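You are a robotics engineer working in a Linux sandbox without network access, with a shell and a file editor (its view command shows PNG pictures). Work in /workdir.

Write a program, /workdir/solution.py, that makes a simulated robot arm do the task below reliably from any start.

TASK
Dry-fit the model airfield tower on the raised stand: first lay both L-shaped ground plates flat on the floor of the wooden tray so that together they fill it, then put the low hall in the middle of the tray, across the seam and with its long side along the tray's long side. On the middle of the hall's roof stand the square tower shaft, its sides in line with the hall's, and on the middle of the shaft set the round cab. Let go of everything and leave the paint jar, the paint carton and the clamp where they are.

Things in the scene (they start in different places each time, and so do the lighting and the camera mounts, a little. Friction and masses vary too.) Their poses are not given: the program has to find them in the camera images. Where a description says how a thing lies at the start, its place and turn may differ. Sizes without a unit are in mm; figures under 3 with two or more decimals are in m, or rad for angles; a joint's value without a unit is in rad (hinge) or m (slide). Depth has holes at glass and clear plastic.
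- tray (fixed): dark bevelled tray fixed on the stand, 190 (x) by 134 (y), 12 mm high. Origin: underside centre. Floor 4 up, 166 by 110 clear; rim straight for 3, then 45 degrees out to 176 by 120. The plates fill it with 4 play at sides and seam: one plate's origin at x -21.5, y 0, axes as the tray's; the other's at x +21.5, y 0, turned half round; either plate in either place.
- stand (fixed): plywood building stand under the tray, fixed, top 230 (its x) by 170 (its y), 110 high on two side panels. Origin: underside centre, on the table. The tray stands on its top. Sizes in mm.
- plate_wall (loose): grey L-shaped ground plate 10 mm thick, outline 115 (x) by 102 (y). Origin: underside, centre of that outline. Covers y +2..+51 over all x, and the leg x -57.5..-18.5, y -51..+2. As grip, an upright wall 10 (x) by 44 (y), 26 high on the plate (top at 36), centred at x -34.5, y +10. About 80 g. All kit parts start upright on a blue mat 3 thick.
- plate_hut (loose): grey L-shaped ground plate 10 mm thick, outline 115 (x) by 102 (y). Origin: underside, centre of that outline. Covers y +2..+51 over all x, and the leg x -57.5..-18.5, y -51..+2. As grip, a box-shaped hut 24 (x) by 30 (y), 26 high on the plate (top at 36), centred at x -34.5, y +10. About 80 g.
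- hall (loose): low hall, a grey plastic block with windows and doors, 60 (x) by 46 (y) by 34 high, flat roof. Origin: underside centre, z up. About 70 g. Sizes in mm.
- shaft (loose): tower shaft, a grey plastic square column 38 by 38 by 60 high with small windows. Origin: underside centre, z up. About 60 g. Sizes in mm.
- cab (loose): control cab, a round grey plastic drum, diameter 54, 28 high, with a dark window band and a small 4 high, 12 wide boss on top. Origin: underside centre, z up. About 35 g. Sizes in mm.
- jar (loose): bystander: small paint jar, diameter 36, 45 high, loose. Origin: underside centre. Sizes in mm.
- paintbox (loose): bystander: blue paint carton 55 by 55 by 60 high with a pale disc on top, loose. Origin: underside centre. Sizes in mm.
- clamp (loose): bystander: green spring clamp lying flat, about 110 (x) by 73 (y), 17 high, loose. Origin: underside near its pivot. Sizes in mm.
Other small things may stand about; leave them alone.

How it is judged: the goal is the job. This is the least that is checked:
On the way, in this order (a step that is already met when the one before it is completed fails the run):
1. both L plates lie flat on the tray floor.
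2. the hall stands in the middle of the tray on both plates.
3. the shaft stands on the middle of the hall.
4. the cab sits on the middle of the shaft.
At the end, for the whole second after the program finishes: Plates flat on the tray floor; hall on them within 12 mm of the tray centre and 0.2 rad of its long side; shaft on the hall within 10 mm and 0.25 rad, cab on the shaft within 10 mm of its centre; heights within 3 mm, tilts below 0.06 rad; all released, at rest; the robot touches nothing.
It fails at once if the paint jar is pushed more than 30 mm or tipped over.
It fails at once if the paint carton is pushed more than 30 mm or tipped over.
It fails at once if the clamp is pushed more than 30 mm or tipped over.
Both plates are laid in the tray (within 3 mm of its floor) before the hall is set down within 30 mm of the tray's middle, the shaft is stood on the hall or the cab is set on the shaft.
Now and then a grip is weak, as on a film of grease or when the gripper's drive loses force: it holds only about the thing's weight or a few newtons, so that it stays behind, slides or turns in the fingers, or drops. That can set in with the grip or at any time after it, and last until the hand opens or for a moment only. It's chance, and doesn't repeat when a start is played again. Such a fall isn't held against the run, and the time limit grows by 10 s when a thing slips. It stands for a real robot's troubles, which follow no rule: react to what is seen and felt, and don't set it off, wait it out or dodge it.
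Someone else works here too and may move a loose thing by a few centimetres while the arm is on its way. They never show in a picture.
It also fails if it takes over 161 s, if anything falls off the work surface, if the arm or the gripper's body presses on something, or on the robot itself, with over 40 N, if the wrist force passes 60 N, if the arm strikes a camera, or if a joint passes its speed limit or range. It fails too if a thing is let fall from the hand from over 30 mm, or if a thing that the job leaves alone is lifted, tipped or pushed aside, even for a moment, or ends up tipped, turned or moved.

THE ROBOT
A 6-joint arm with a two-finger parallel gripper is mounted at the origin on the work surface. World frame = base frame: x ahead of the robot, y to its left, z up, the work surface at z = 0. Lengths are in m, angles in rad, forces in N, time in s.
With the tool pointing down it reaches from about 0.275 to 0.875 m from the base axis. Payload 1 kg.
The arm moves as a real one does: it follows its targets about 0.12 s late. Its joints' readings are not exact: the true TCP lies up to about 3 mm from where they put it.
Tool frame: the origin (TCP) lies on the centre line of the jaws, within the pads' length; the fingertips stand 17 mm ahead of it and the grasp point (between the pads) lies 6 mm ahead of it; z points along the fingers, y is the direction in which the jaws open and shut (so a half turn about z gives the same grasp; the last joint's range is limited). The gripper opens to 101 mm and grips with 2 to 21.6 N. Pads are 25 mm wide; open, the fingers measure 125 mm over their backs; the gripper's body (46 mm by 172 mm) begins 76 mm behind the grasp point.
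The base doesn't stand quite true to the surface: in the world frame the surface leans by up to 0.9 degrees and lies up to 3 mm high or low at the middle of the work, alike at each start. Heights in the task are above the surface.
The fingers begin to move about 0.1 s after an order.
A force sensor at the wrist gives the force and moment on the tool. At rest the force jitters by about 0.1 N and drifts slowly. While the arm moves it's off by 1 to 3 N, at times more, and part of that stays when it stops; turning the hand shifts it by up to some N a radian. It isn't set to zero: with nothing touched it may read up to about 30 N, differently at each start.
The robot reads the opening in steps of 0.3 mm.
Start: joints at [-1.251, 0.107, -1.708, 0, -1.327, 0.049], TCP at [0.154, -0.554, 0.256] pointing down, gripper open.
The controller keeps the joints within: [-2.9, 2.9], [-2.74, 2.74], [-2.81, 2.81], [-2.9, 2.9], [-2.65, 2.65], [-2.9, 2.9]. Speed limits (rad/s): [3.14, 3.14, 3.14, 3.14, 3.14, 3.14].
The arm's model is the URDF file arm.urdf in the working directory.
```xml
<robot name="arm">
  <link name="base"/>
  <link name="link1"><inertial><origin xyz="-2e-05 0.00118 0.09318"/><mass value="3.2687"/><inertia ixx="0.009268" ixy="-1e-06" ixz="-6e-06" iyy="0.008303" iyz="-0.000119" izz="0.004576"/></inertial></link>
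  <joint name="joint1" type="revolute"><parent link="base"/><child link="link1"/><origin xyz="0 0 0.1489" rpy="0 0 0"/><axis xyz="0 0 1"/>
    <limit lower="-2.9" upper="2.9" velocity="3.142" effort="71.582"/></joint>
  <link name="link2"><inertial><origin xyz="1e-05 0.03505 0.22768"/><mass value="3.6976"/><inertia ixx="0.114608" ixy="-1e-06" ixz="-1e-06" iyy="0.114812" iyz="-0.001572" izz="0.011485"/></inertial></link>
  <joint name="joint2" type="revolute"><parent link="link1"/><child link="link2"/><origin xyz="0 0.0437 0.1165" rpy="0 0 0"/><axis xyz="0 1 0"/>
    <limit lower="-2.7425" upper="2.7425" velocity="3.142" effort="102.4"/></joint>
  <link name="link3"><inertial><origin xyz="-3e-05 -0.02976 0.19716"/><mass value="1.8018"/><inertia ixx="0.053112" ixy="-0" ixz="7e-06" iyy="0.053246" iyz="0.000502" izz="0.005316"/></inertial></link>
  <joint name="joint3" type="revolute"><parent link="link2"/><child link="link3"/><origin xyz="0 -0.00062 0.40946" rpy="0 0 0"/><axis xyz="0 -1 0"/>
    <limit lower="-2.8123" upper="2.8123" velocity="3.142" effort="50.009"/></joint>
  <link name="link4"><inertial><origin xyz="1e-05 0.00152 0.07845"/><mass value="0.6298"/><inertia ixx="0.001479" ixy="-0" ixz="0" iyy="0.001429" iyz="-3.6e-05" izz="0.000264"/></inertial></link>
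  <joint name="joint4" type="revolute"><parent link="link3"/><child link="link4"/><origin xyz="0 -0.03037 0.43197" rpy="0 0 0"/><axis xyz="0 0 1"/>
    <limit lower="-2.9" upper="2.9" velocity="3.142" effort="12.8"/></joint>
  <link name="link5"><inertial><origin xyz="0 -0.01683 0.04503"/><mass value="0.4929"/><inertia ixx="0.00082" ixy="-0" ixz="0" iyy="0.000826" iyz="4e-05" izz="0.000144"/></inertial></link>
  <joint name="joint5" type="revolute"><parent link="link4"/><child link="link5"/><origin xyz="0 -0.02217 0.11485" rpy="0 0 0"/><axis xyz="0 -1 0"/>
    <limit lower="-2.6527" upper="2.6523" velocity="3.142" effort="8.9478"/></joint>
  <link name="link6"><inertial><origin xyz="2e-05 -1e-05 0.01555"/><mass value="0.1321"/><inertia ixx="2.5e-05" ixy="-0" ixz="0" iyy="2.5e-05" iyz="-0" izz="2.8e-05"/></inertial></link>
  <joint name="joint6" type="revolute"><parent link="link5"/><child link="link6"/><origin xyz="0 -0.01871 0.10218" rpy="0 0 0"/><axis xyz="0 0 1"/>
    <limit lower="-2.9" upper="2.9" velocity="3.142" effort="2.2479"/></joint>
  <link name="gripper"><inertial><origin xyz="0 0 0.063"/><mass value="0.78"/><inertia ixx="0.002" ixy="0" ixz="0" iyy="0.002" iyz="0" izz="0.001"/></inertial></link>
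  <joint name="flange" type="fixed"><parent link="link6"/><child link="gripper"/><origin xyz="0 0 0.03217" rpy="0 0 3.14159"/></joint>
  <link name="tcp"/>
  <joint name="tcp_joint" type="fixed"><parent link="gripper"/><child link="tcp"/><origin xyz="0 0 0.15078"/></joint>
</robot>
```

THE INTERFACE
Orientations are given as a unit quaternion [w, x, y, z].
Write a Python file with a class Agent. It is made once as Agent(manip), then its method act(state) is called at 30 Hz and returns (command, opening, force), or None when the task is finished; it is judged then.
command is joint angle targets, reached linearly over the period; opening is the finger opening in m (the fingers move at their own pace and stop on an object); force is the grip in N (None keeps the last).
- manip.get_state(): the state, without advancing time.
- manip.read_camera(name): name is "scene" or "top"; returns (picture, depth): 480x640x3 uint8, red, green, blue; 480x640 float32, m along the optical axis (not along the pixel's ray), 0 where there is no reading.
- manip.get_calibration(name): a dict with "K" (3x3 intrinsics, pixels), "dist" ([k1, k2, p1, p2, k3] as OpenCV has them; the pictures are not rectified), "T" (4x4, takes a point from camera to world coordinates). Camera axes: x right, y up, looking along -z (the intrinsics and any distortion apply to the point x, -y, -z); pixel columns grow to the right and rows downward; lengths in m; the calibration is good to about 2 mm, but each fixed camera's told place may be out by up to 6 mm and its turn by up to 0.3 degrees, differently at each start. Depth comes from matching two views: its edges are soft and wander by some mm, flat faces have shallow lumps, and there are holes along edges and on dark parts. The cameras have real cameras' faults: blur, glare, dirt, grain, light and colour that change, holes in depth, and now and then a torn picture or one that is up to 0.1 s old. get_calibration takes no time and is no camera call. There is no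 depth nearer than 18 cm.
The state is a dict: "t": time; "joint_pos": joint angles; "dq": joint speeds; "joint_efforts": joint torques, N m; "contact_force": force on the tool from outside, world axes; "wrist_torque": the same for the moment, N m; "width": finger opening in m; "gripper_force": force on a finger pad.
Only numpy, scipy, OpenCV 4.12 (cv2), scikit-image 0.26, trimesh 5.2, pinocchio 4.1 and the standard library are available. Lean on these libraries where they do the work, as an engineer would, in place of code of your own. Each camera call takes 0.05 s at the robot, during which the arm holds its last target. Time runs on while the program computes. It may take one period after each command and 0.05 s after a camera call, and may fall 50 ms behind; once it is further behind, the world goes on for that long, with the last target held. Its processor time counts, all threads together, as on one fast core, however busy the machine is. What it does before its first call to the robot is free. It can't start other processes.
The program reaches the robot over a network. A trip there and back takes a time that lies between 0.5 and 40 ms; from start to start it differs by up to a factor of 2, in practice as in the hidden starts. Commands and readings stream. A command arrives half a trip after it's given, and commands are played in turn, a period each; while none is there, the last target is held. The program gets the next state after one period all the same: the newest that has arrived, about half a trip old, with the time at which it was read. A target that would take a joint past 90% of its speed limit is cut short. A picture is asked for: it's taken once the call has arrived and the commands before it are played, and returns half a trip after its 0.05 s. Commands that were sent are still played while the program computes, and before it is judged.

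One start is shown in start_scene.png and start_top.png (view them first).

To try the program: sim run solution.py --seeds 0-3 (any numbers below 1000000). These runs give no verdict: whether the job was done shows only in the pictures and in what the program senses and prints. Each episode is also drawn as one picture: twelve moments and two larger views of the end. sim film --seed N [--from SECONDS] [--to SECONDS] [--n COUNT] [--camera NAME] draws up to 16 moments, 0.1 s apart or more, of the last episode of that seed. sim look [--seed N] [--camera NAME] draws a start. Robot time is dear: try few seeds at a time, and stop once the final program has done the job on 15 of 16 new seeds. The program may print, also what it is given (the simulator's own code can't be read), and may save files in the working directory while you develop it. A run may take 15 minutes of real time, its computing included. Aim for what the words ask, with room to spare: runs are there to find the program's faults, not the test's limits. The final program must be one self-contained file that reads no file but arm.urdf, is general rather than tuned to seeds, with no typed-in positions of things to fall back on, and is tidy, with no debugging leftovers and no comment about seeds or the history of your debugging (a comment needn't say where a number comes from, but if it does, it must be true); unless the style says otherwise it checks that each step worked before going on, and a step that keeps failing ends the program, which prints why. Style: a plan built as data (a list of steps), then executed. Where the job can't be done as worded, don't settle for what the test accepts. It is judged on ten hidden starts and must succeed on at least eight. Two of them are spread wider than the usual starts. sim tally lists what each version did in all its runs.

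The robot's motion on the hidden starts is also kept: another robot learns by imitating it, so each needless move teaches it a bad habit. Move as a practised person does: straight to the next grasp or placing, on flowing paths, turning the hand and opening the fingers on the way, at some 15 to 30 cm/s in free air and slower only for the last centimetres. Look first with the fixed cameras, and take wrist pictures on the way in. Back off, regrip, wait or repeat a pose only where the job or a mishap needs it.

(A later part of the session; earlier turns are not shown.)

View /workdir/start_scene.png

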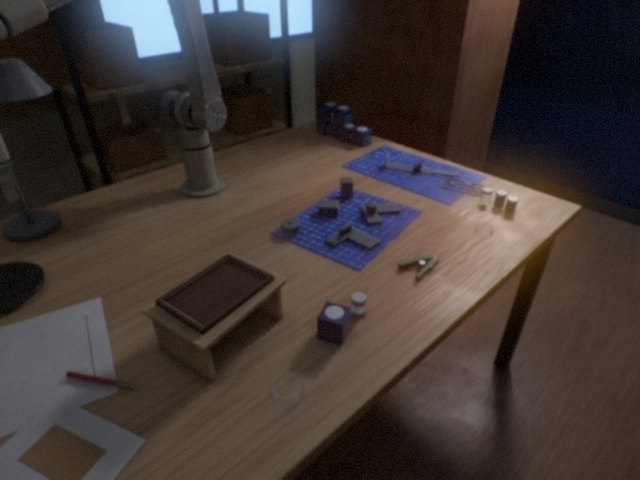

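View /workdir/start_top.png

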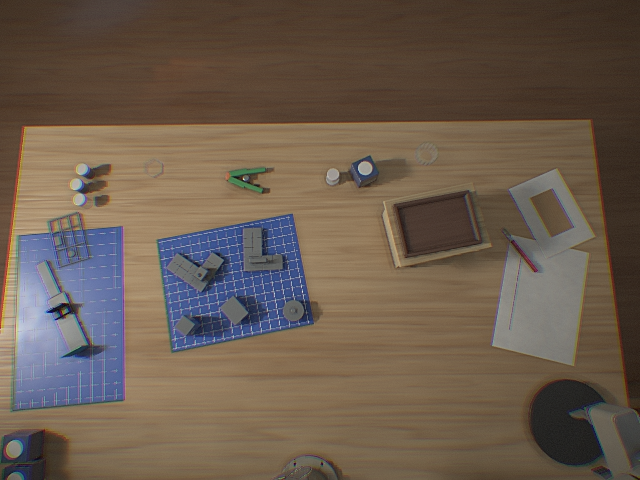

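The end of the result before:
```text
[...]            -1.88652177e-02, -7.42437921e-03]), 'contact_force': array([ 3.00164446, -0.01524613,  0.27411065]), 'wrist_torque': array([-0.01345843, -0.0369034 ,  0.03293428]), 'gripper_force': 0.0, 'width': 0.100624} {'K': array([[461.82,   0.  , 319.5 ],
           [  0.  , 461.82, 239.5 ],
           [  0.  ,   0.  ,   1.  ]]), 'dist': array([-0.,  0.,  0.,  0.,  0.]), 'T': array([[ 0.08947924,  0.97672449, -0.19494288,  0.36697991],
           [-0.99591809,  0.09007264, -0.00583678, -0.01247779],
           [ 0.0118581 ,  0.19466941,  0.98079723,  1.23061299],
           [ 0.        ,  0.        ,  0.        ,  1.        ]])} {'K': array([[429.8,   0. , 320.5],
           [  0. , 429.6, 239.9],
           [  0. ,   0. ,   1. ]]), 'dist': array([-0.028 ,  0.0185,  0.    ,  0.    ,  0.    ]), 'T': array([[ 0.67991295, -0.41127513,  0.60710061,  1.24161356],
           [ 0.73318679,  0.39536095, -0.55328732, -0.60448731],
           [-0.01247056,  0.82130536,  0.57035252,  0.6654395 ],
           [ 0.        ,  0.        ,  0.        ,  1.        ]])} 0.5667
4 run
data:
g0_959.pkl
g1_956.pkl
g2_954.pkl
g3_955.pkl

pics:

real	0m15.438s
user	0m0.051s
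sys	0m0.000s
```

```bash
cd /workdir; cd data; mv g2_* s0.pkl; mv g3_* s1.pkl; mv g1_* s2.pkl; mv g0_* s3.pkl; cd ..; cat > v1.py <<'E'
import pickle,numpy as np,cv2
rows=[]
for i in range(4):
    d=pickle.load(open(f'data/s{i}.pkl','rb'))
    r=[]
    for c in('top','scene'):
        r.append(d[c][0][0][...,::-1])
    rows.append(np.hstack(r))
cv2.imwrite('a.png',np.vstack(rows))
def cloud(dep,cal):
    K=cal['K'];v,u=np.mgrid[:480,:640]
    p=cv2.undistortPoints(np.stack([u,v],-1).reshape(-1,1,2).astype(float),K,cal['dist']).reshape(480,640,2)
    P=np.stack([p[...,0]*dep,-p[...,1]*dep,-dep],-1)
    return P@cal['T'][:3,:3].T+cal['T'][:3,3]
d=pickle.load(open(f'data/s0.pkl','rb'))
r=[]
for c in('top','scene'):
    dep=d[c][0][1]
    z=cloud(dep,d[c+'_cal'])[...,2]
    im=cv2.applyColorMap(np.clip((z+.02)/.1*255,0,255).astype(np.uint8),cv2.COLORMAP_TURBO);im[dep==0]=0
    D=np.array([x[1] for x in d[c]]);D[D==0]=np.nan
    dep=np.nan_to_num(np.nanmean(D,0))
    z=cloud(dep,d[c+'_cal'])[...,2]
    im2=cv2.applyColorMap(np.clip((z+.02)/.1*255,0,255).astype(np.uint8),cv2.COLORMAP_TURBO);im2[dep==0]=0
    r.append(np.hstack([im,im2]))
    print(np.nanmedian(np.nanstd(D,0)))
cv2.imwrite('b.png',cv2.resize(np.vstack(r),None,fx=1.5,fy=1.5,interpolation=cv2.INTER_NEAREST))
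E
python v1.py
```

View /workdir/a.png

View /workdir/b.png

```text
0.0026947923
0.003159654
/workdir/v1.py:22: RuntimeWarning: Mean of empty slice
  dep=np.nan_to_num(np.nanmean(D,0))
numpy/lib/_nanfunctions_impl.py:2015: RuntimeWarning: Degrees of freedom <= 0 for slice.
  var = nanvar(a, axis=axis, dtype=dtype, out=out, ddof=ddof,
```

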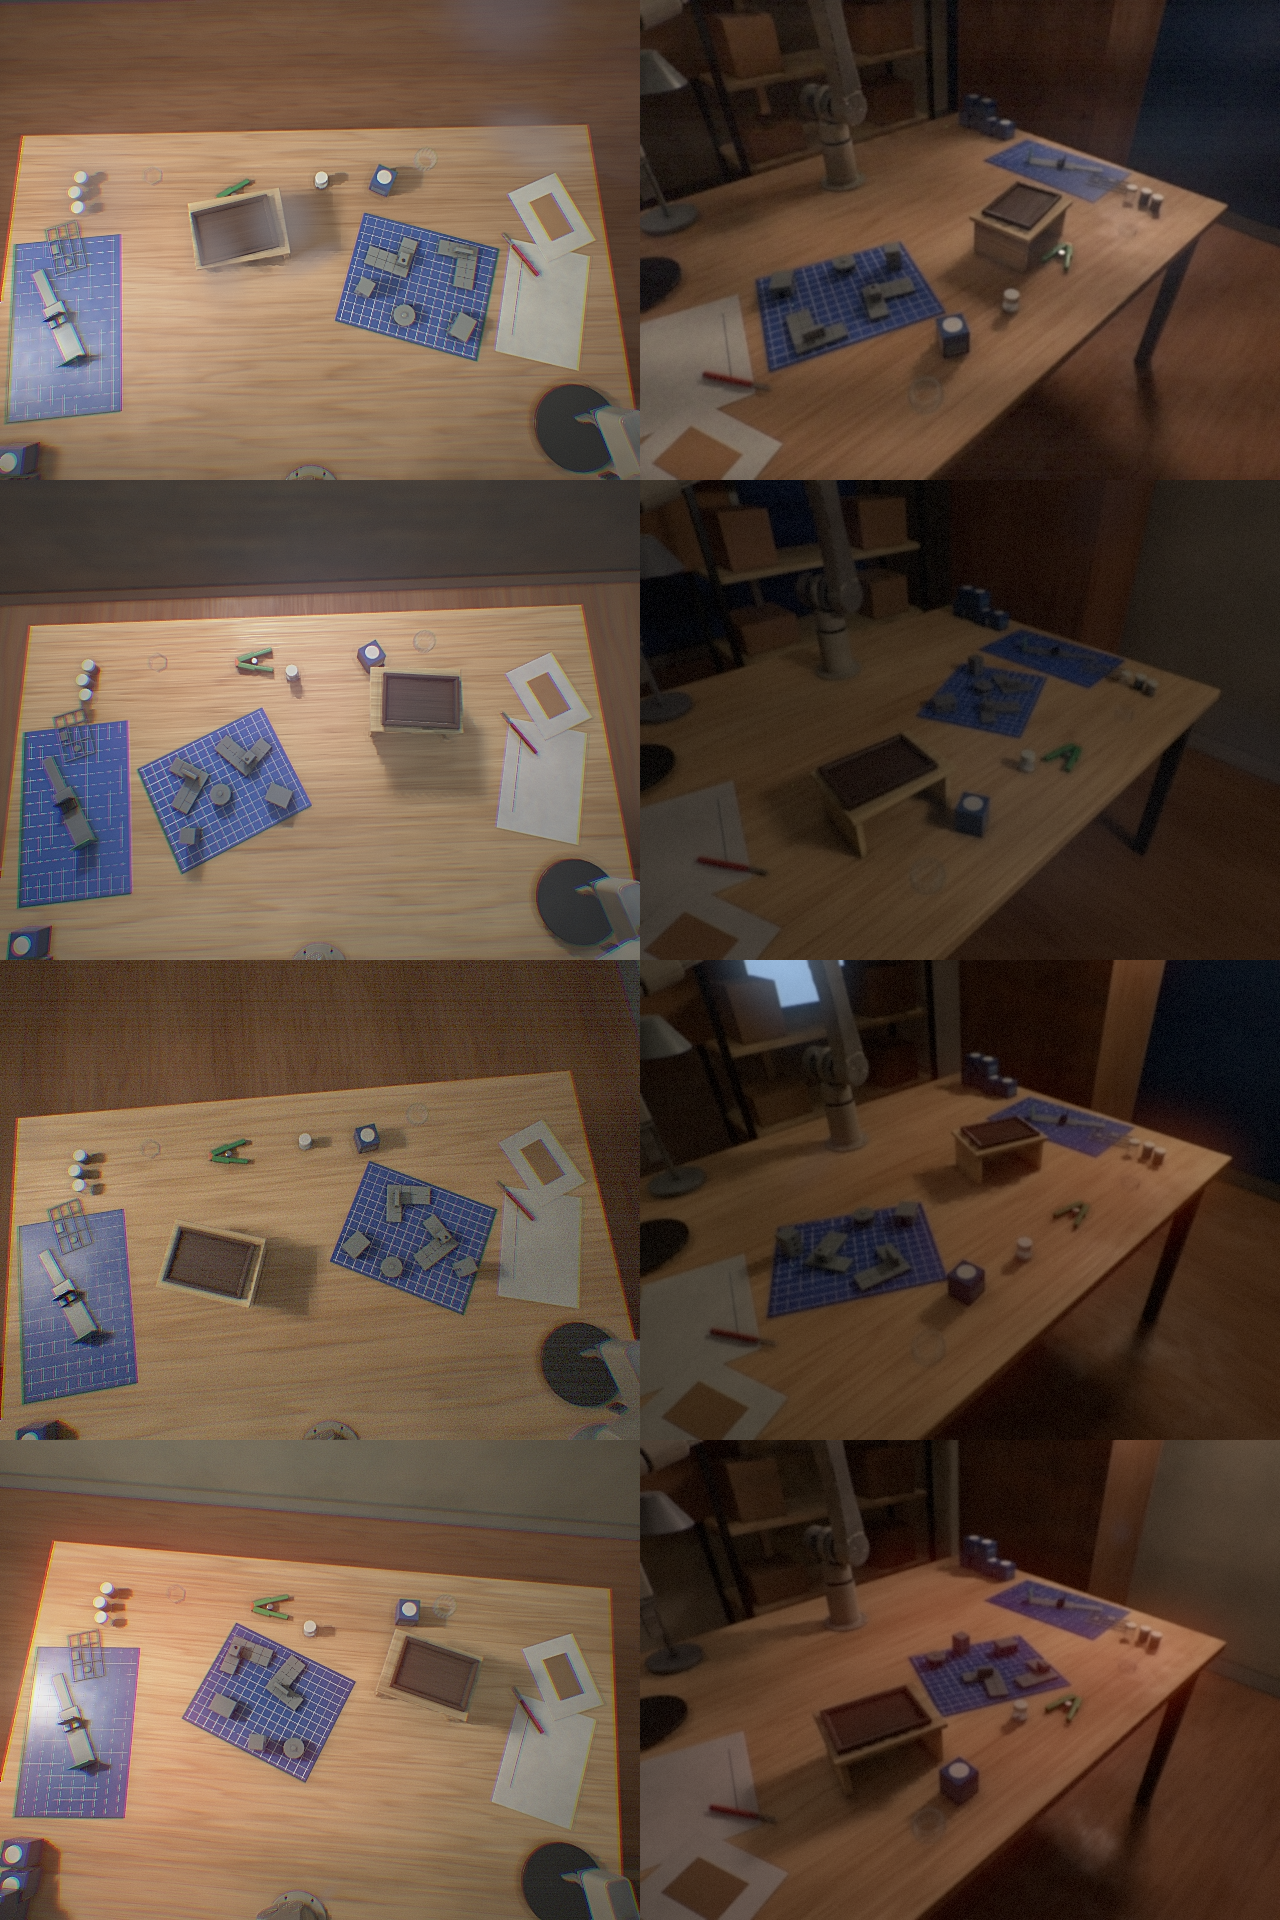

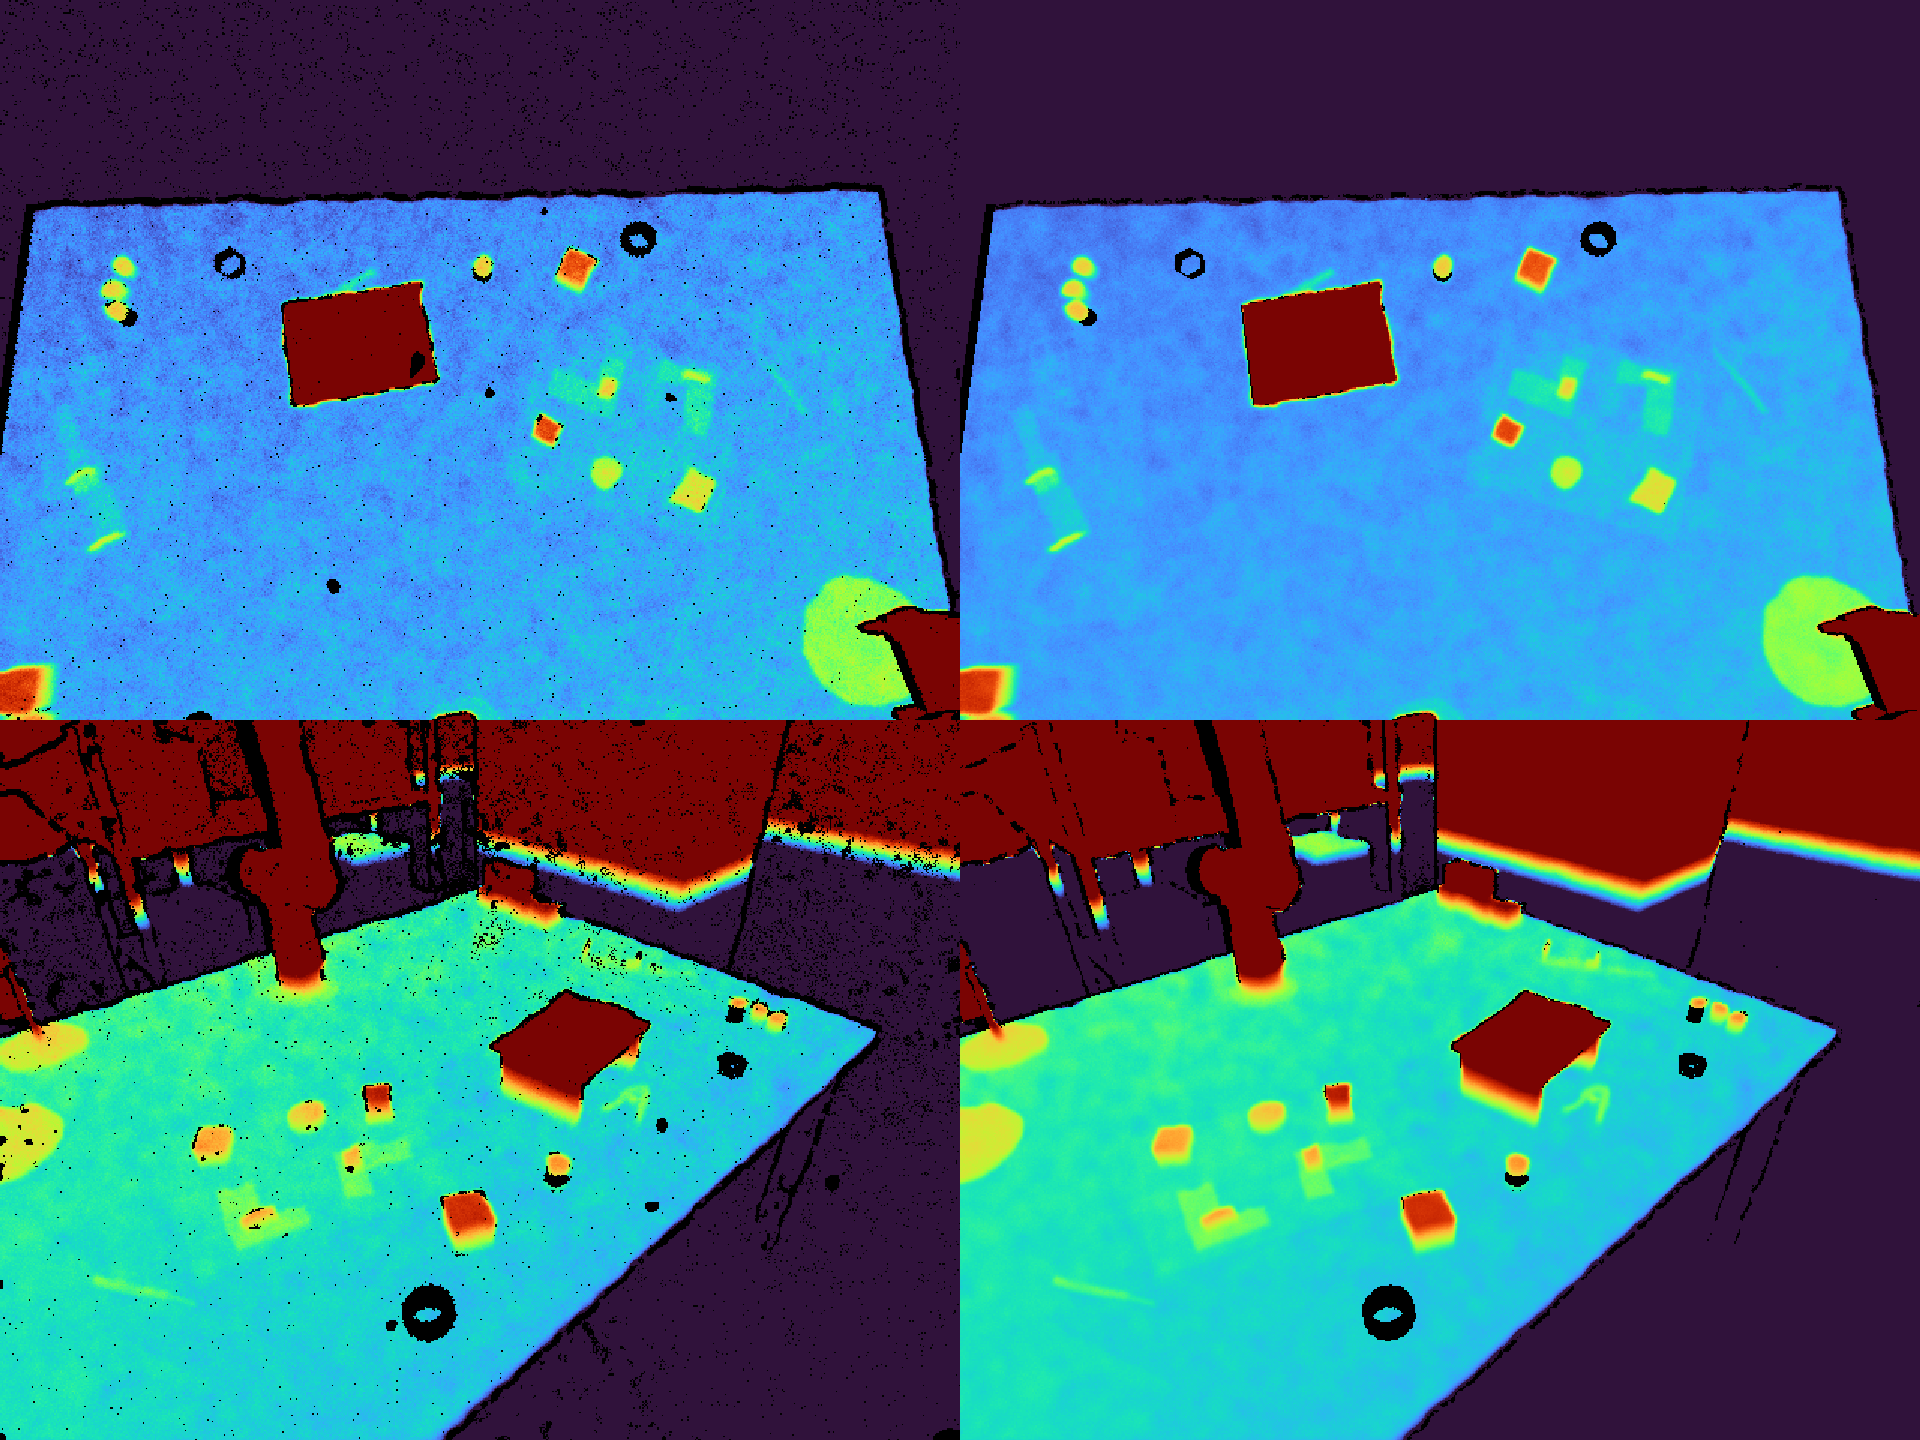

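```bash
cd /workdir; cat > v2.py <<'E'
import pickle,numpy as np,cv2
rows=[]
C=[((418,287),(240,230)),((225,310),(418,225)),((413,278),(213,305)),((268,262),(432,235))]
for i in range(4):
    d=pickle.load(open(f'data/s{i}.pkl','rb'))
    im=np.mean([x[0] for x in d['top']],0)[...,::-1].astype(np.uint8)
    r=[]
    for (u,v) in C[i]:
        r.append(cv2.resize(im[v-80:v+80,u-90:u+90],None,fx=5,fy=5,interpolation=cv2.INTER_CUBIC))
    rows.append(np.hstack(r))
cv2.imwrite('a.png',np.vstack(rows[:2]))
cv2.imwrite('b.png',np.vstack(rows[2:]))
E
python v2.py
```

View /workdir/a.png

View /workdir/b.png

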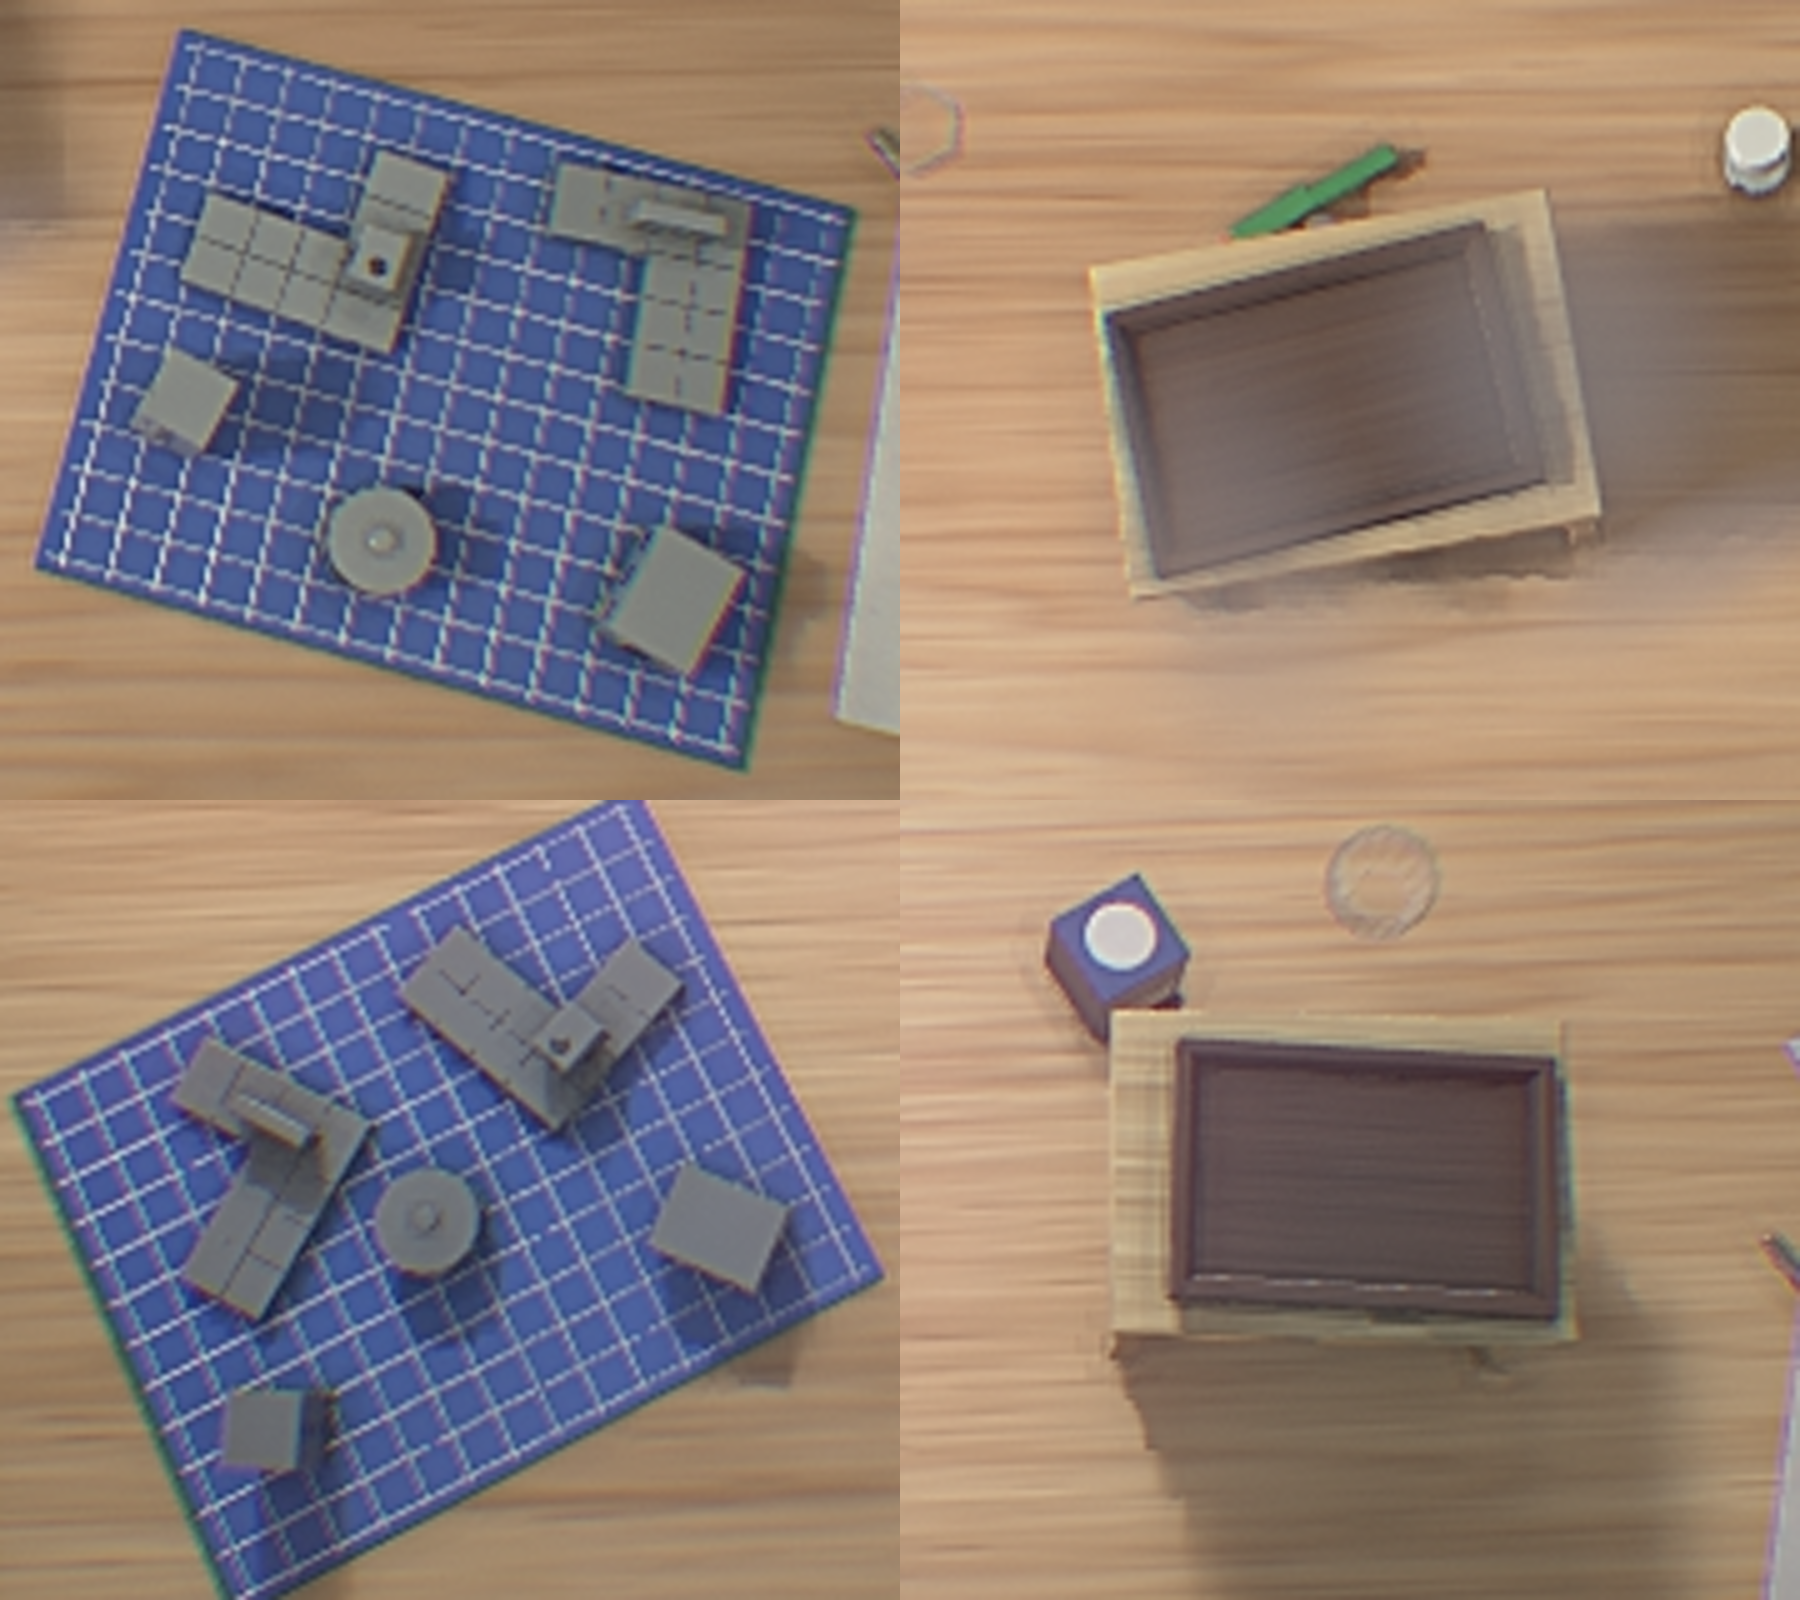

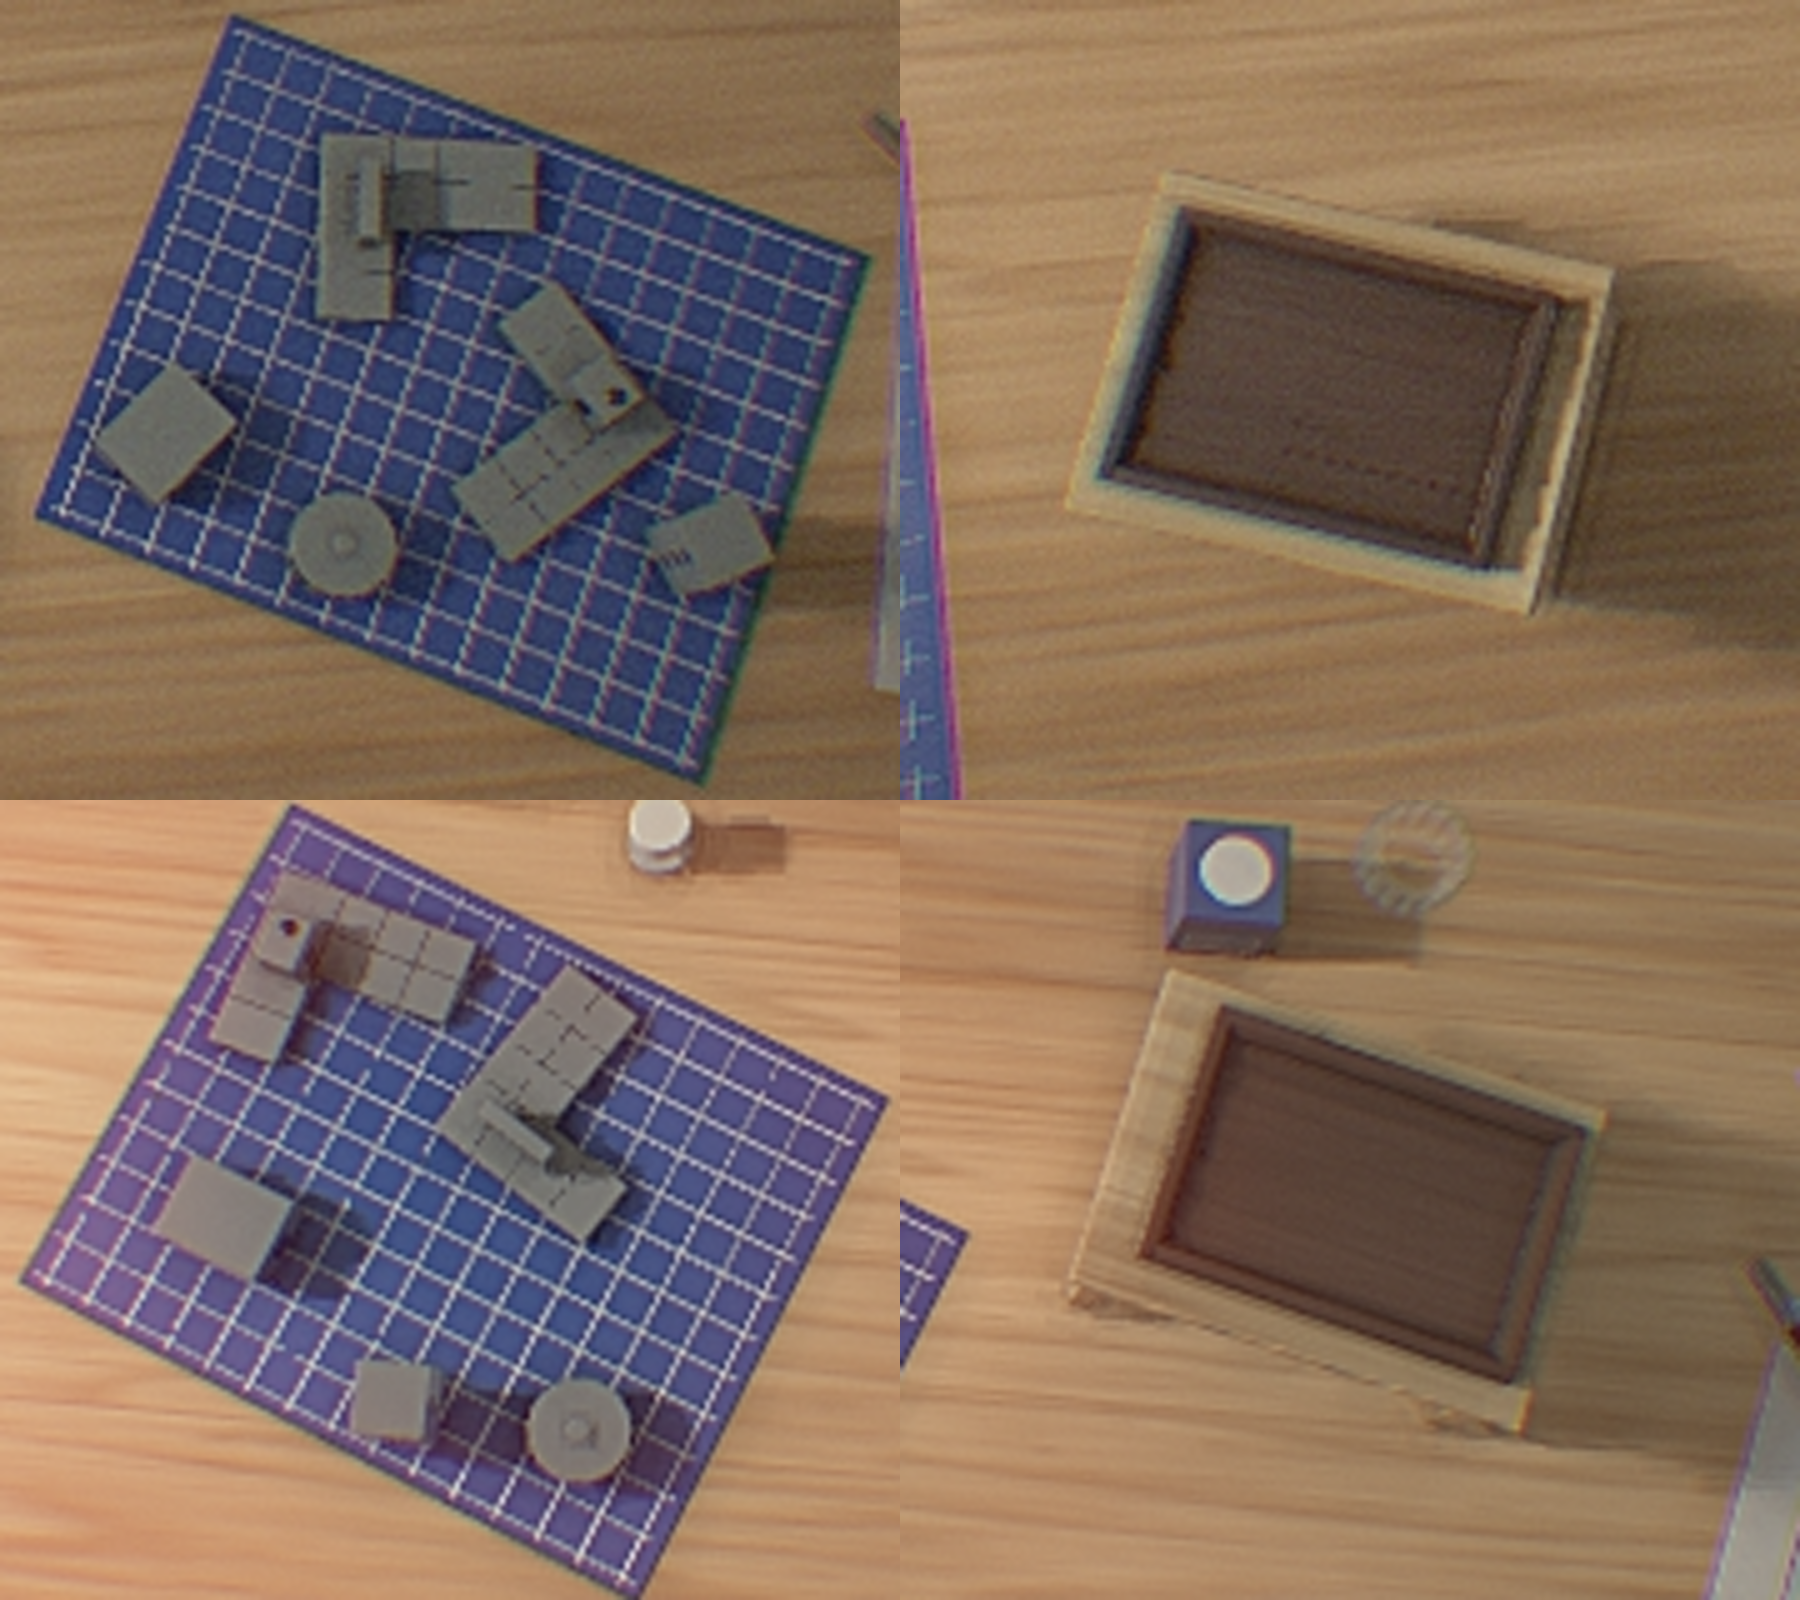

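```bash
cd /workdir; cat > grab.py <<'E'
import numpy as np, pickle, os, time
class Agent:
    def __init__(s,m):
        s.m=m
        d={'state':m.get_state()}
        for c in('top','scene'):
            d[c+'_cal']=m.get_calibration(c)
            d[c]=[m.read_camera(c) for _ in range(4)]
        n='%06d'%(abs(d['top_cal']['T'][0,3])*1e6)
        pickle.dump(d,open(f'data/g{n}.pkl','wb'))
        print('ID',n)
    def act(s,st): return None
E
sim run grab.py --seeds 4-15 > out.txt; python - <<'E'
import re,os
t=open('out.txt').read()
for s,n in re.findall(r'seed (\d+):.*?ID (\d+)',t,re.S): os.rename(f'data/g{n}.pkl',f'data/s{s}.pkl')
import pinocchio as pin,numpy as np,pickle,cv2
m=pin.buildModelFromUrdf('arm.urdf');d=m.createData()
for q in([-1.251, 0.107, -1.708, 0, -1.327, 0.049],[-1.25116241,0.11623621,-1.70749156,0.00250808,-1.32766951,0.049]):
    pin.framesForwardKinematics(m,d,np.array(q));print(d.oMf[m.getFrameId('tcp')])
ims=[pickle.load(open(f'data/s{i}.pkl','rb'))['top'][0][0][80:440,:,::-1] for i in range(4,16)]
cv2.imwrite('a.png',np.vstack([np.hstack(ims[i:i+3]) for i in range(0,12,3)]))
def cloud(dep,cal):
    K=cal['K'];v,u=np.mgrid[:480,:640]
    p=cv2.undistortPoints(np.stack([u,v],-1).reshape(-1,1,2).astype(float),K,cal['dist']).reshape(480,640,2)
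    P=np.stack([p[...,0]*dep,-p[...,1]*dep,-dep],-1)
    return P@cal['T'][:3,:3].T+cal['T'][:3,3]
for c in('top','scene'):
  R=[]
  for i in range(16):
    D=pickle.load(open(f'data/s{i}.pkl','rb'))
    dep=np.median([x[1] for x in D[c]],0)
    P=cloud(dep,D[c+'_cal']).reshape(-1,3)
    P=P[(P[:,0]>.2)&(P[:,0]<.85)&(abs(P[:,1])<.5)&(abs(P[:,2])<.04)]
    A=np.c_[np.ones(len(P)),P[:,0]-.55,P[:,1]];k=np.ones(len(P),bool)
    for th in(.01,.005,.003,.003,.003):
        co=np.linalg.lstsq(A[k],P[k,2],rcond=None)[0];r=P[:,2]-A@co;k=abs(r)<th
    R.append(co*1000);print(c,i,(co*1000).round(1),r[k].std().round(4),k.mean().round(2))
  print(np.mean(R,0),np.std(R,0))
E
```

View /workdir/a.png

```text
  R =
    0.267501    -0.963557 -0.000128059
   -0.963557    -0.267501  0.000386694
-0.000406858  1.99509e-05           -1
  p =  0.153774 -0.553952  0.255176

  R =
    0.266748    -0.963766 -0.000769493
   -0.963715    -0.266742    0.0100721
 -0.00991237  -0.00194513    -0.999949
  p =  0.154305 -0.553644  0.250044

top 0 [ 0.5 -6.6 -3.8] 0.0015 0.79
top 1 [ 1.4 -8.3  1.8] 0.0015 0.77
top 2 [-1.1 -3.  -5.1] 0.0015 0.77
top 3 [-1.9 -5.6 -7.4] 0.0015 0.77
top 4 [-5.4 -7.5 -5. ] 0.0015 0.76
top 5 [-2.5 -5.2 -2.5] 0.0015 0.78
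top 6 [-0.5 -6.1 -9.1] 0.0015 0.76
top 7 [-0.6 -2.4 -4.7] 0.0015 0.78
top 8 [ 0.4 -6.3 -4.7] 0.0015 0.77
top 9 [ 2.9 -5.7 -3.5] 0.0015 0.77
top 10 [-2.1 -6.9 -1. ] 0.0015 0.76
top 11 [-0.5 -8.7 -5.9] 0.0015 0.75
top 12 [-3.7 -3.7 -0. ] 0.0015 0.77
top 13 [-1.4 -2.5 -2.9] 0.0015 0.77
top 14 [ 0.6 -6.4 -3.8] 0.0015 0.78
top 15 [ 1.4 -7.8 -2.4] 0.0015 0.76
[-0.77447846 -5.80236285 -3.75955848] [1.99935013 1.91603772 2.61466283]
scene 0 [ 11.5 -11.3  -1.4] 0.0014 0.82
scene 1 [-0.8 -5.4 -0.8] 0.0013 0.83
scene 2 [-3.2 -6.7  0.6] 0.0014 0.77
scene 3 [-5.  -4.2 -5.1] 0.0014 0.81
scene 4 [  3.6 -10.1  -3.6] 0.0014 0.79
scene 5 [-1.  -8.6 -4.6] 0.0014 0.84
scene 6 [ 0.8 -5.  -3.8] 0.0014 0.78
scene 7 [ 2.2 -9.1 -2.7] 0.0013 0.83
scene 8 [-7.2 -4.3 -7.8] 0.0014 0.75
scene 9 [ 1.5 -5.   1.1] 0.0013 0.85
scene 10 [-1.1 -4.  -2.3] 0.0014 0.81
scene 11 [-2.8 -9.4 -5. ] 0.0014 0.81
scene 12 [-9.2 -2.3 -6.4] 0.0013 0.83
scene 13 [-4.4 -4.2 -4.4] 0.0014 0.84
scene 14 [ 1.5 -4.9  1.9] 0.0013 0.87
scene 15 [-3.4 -4.5  0.1] 0.0014 0.8
[-1.05010237 -6.1919909  -2.76446081] [4.69242973 2.57148913 2.7236262 ]
```

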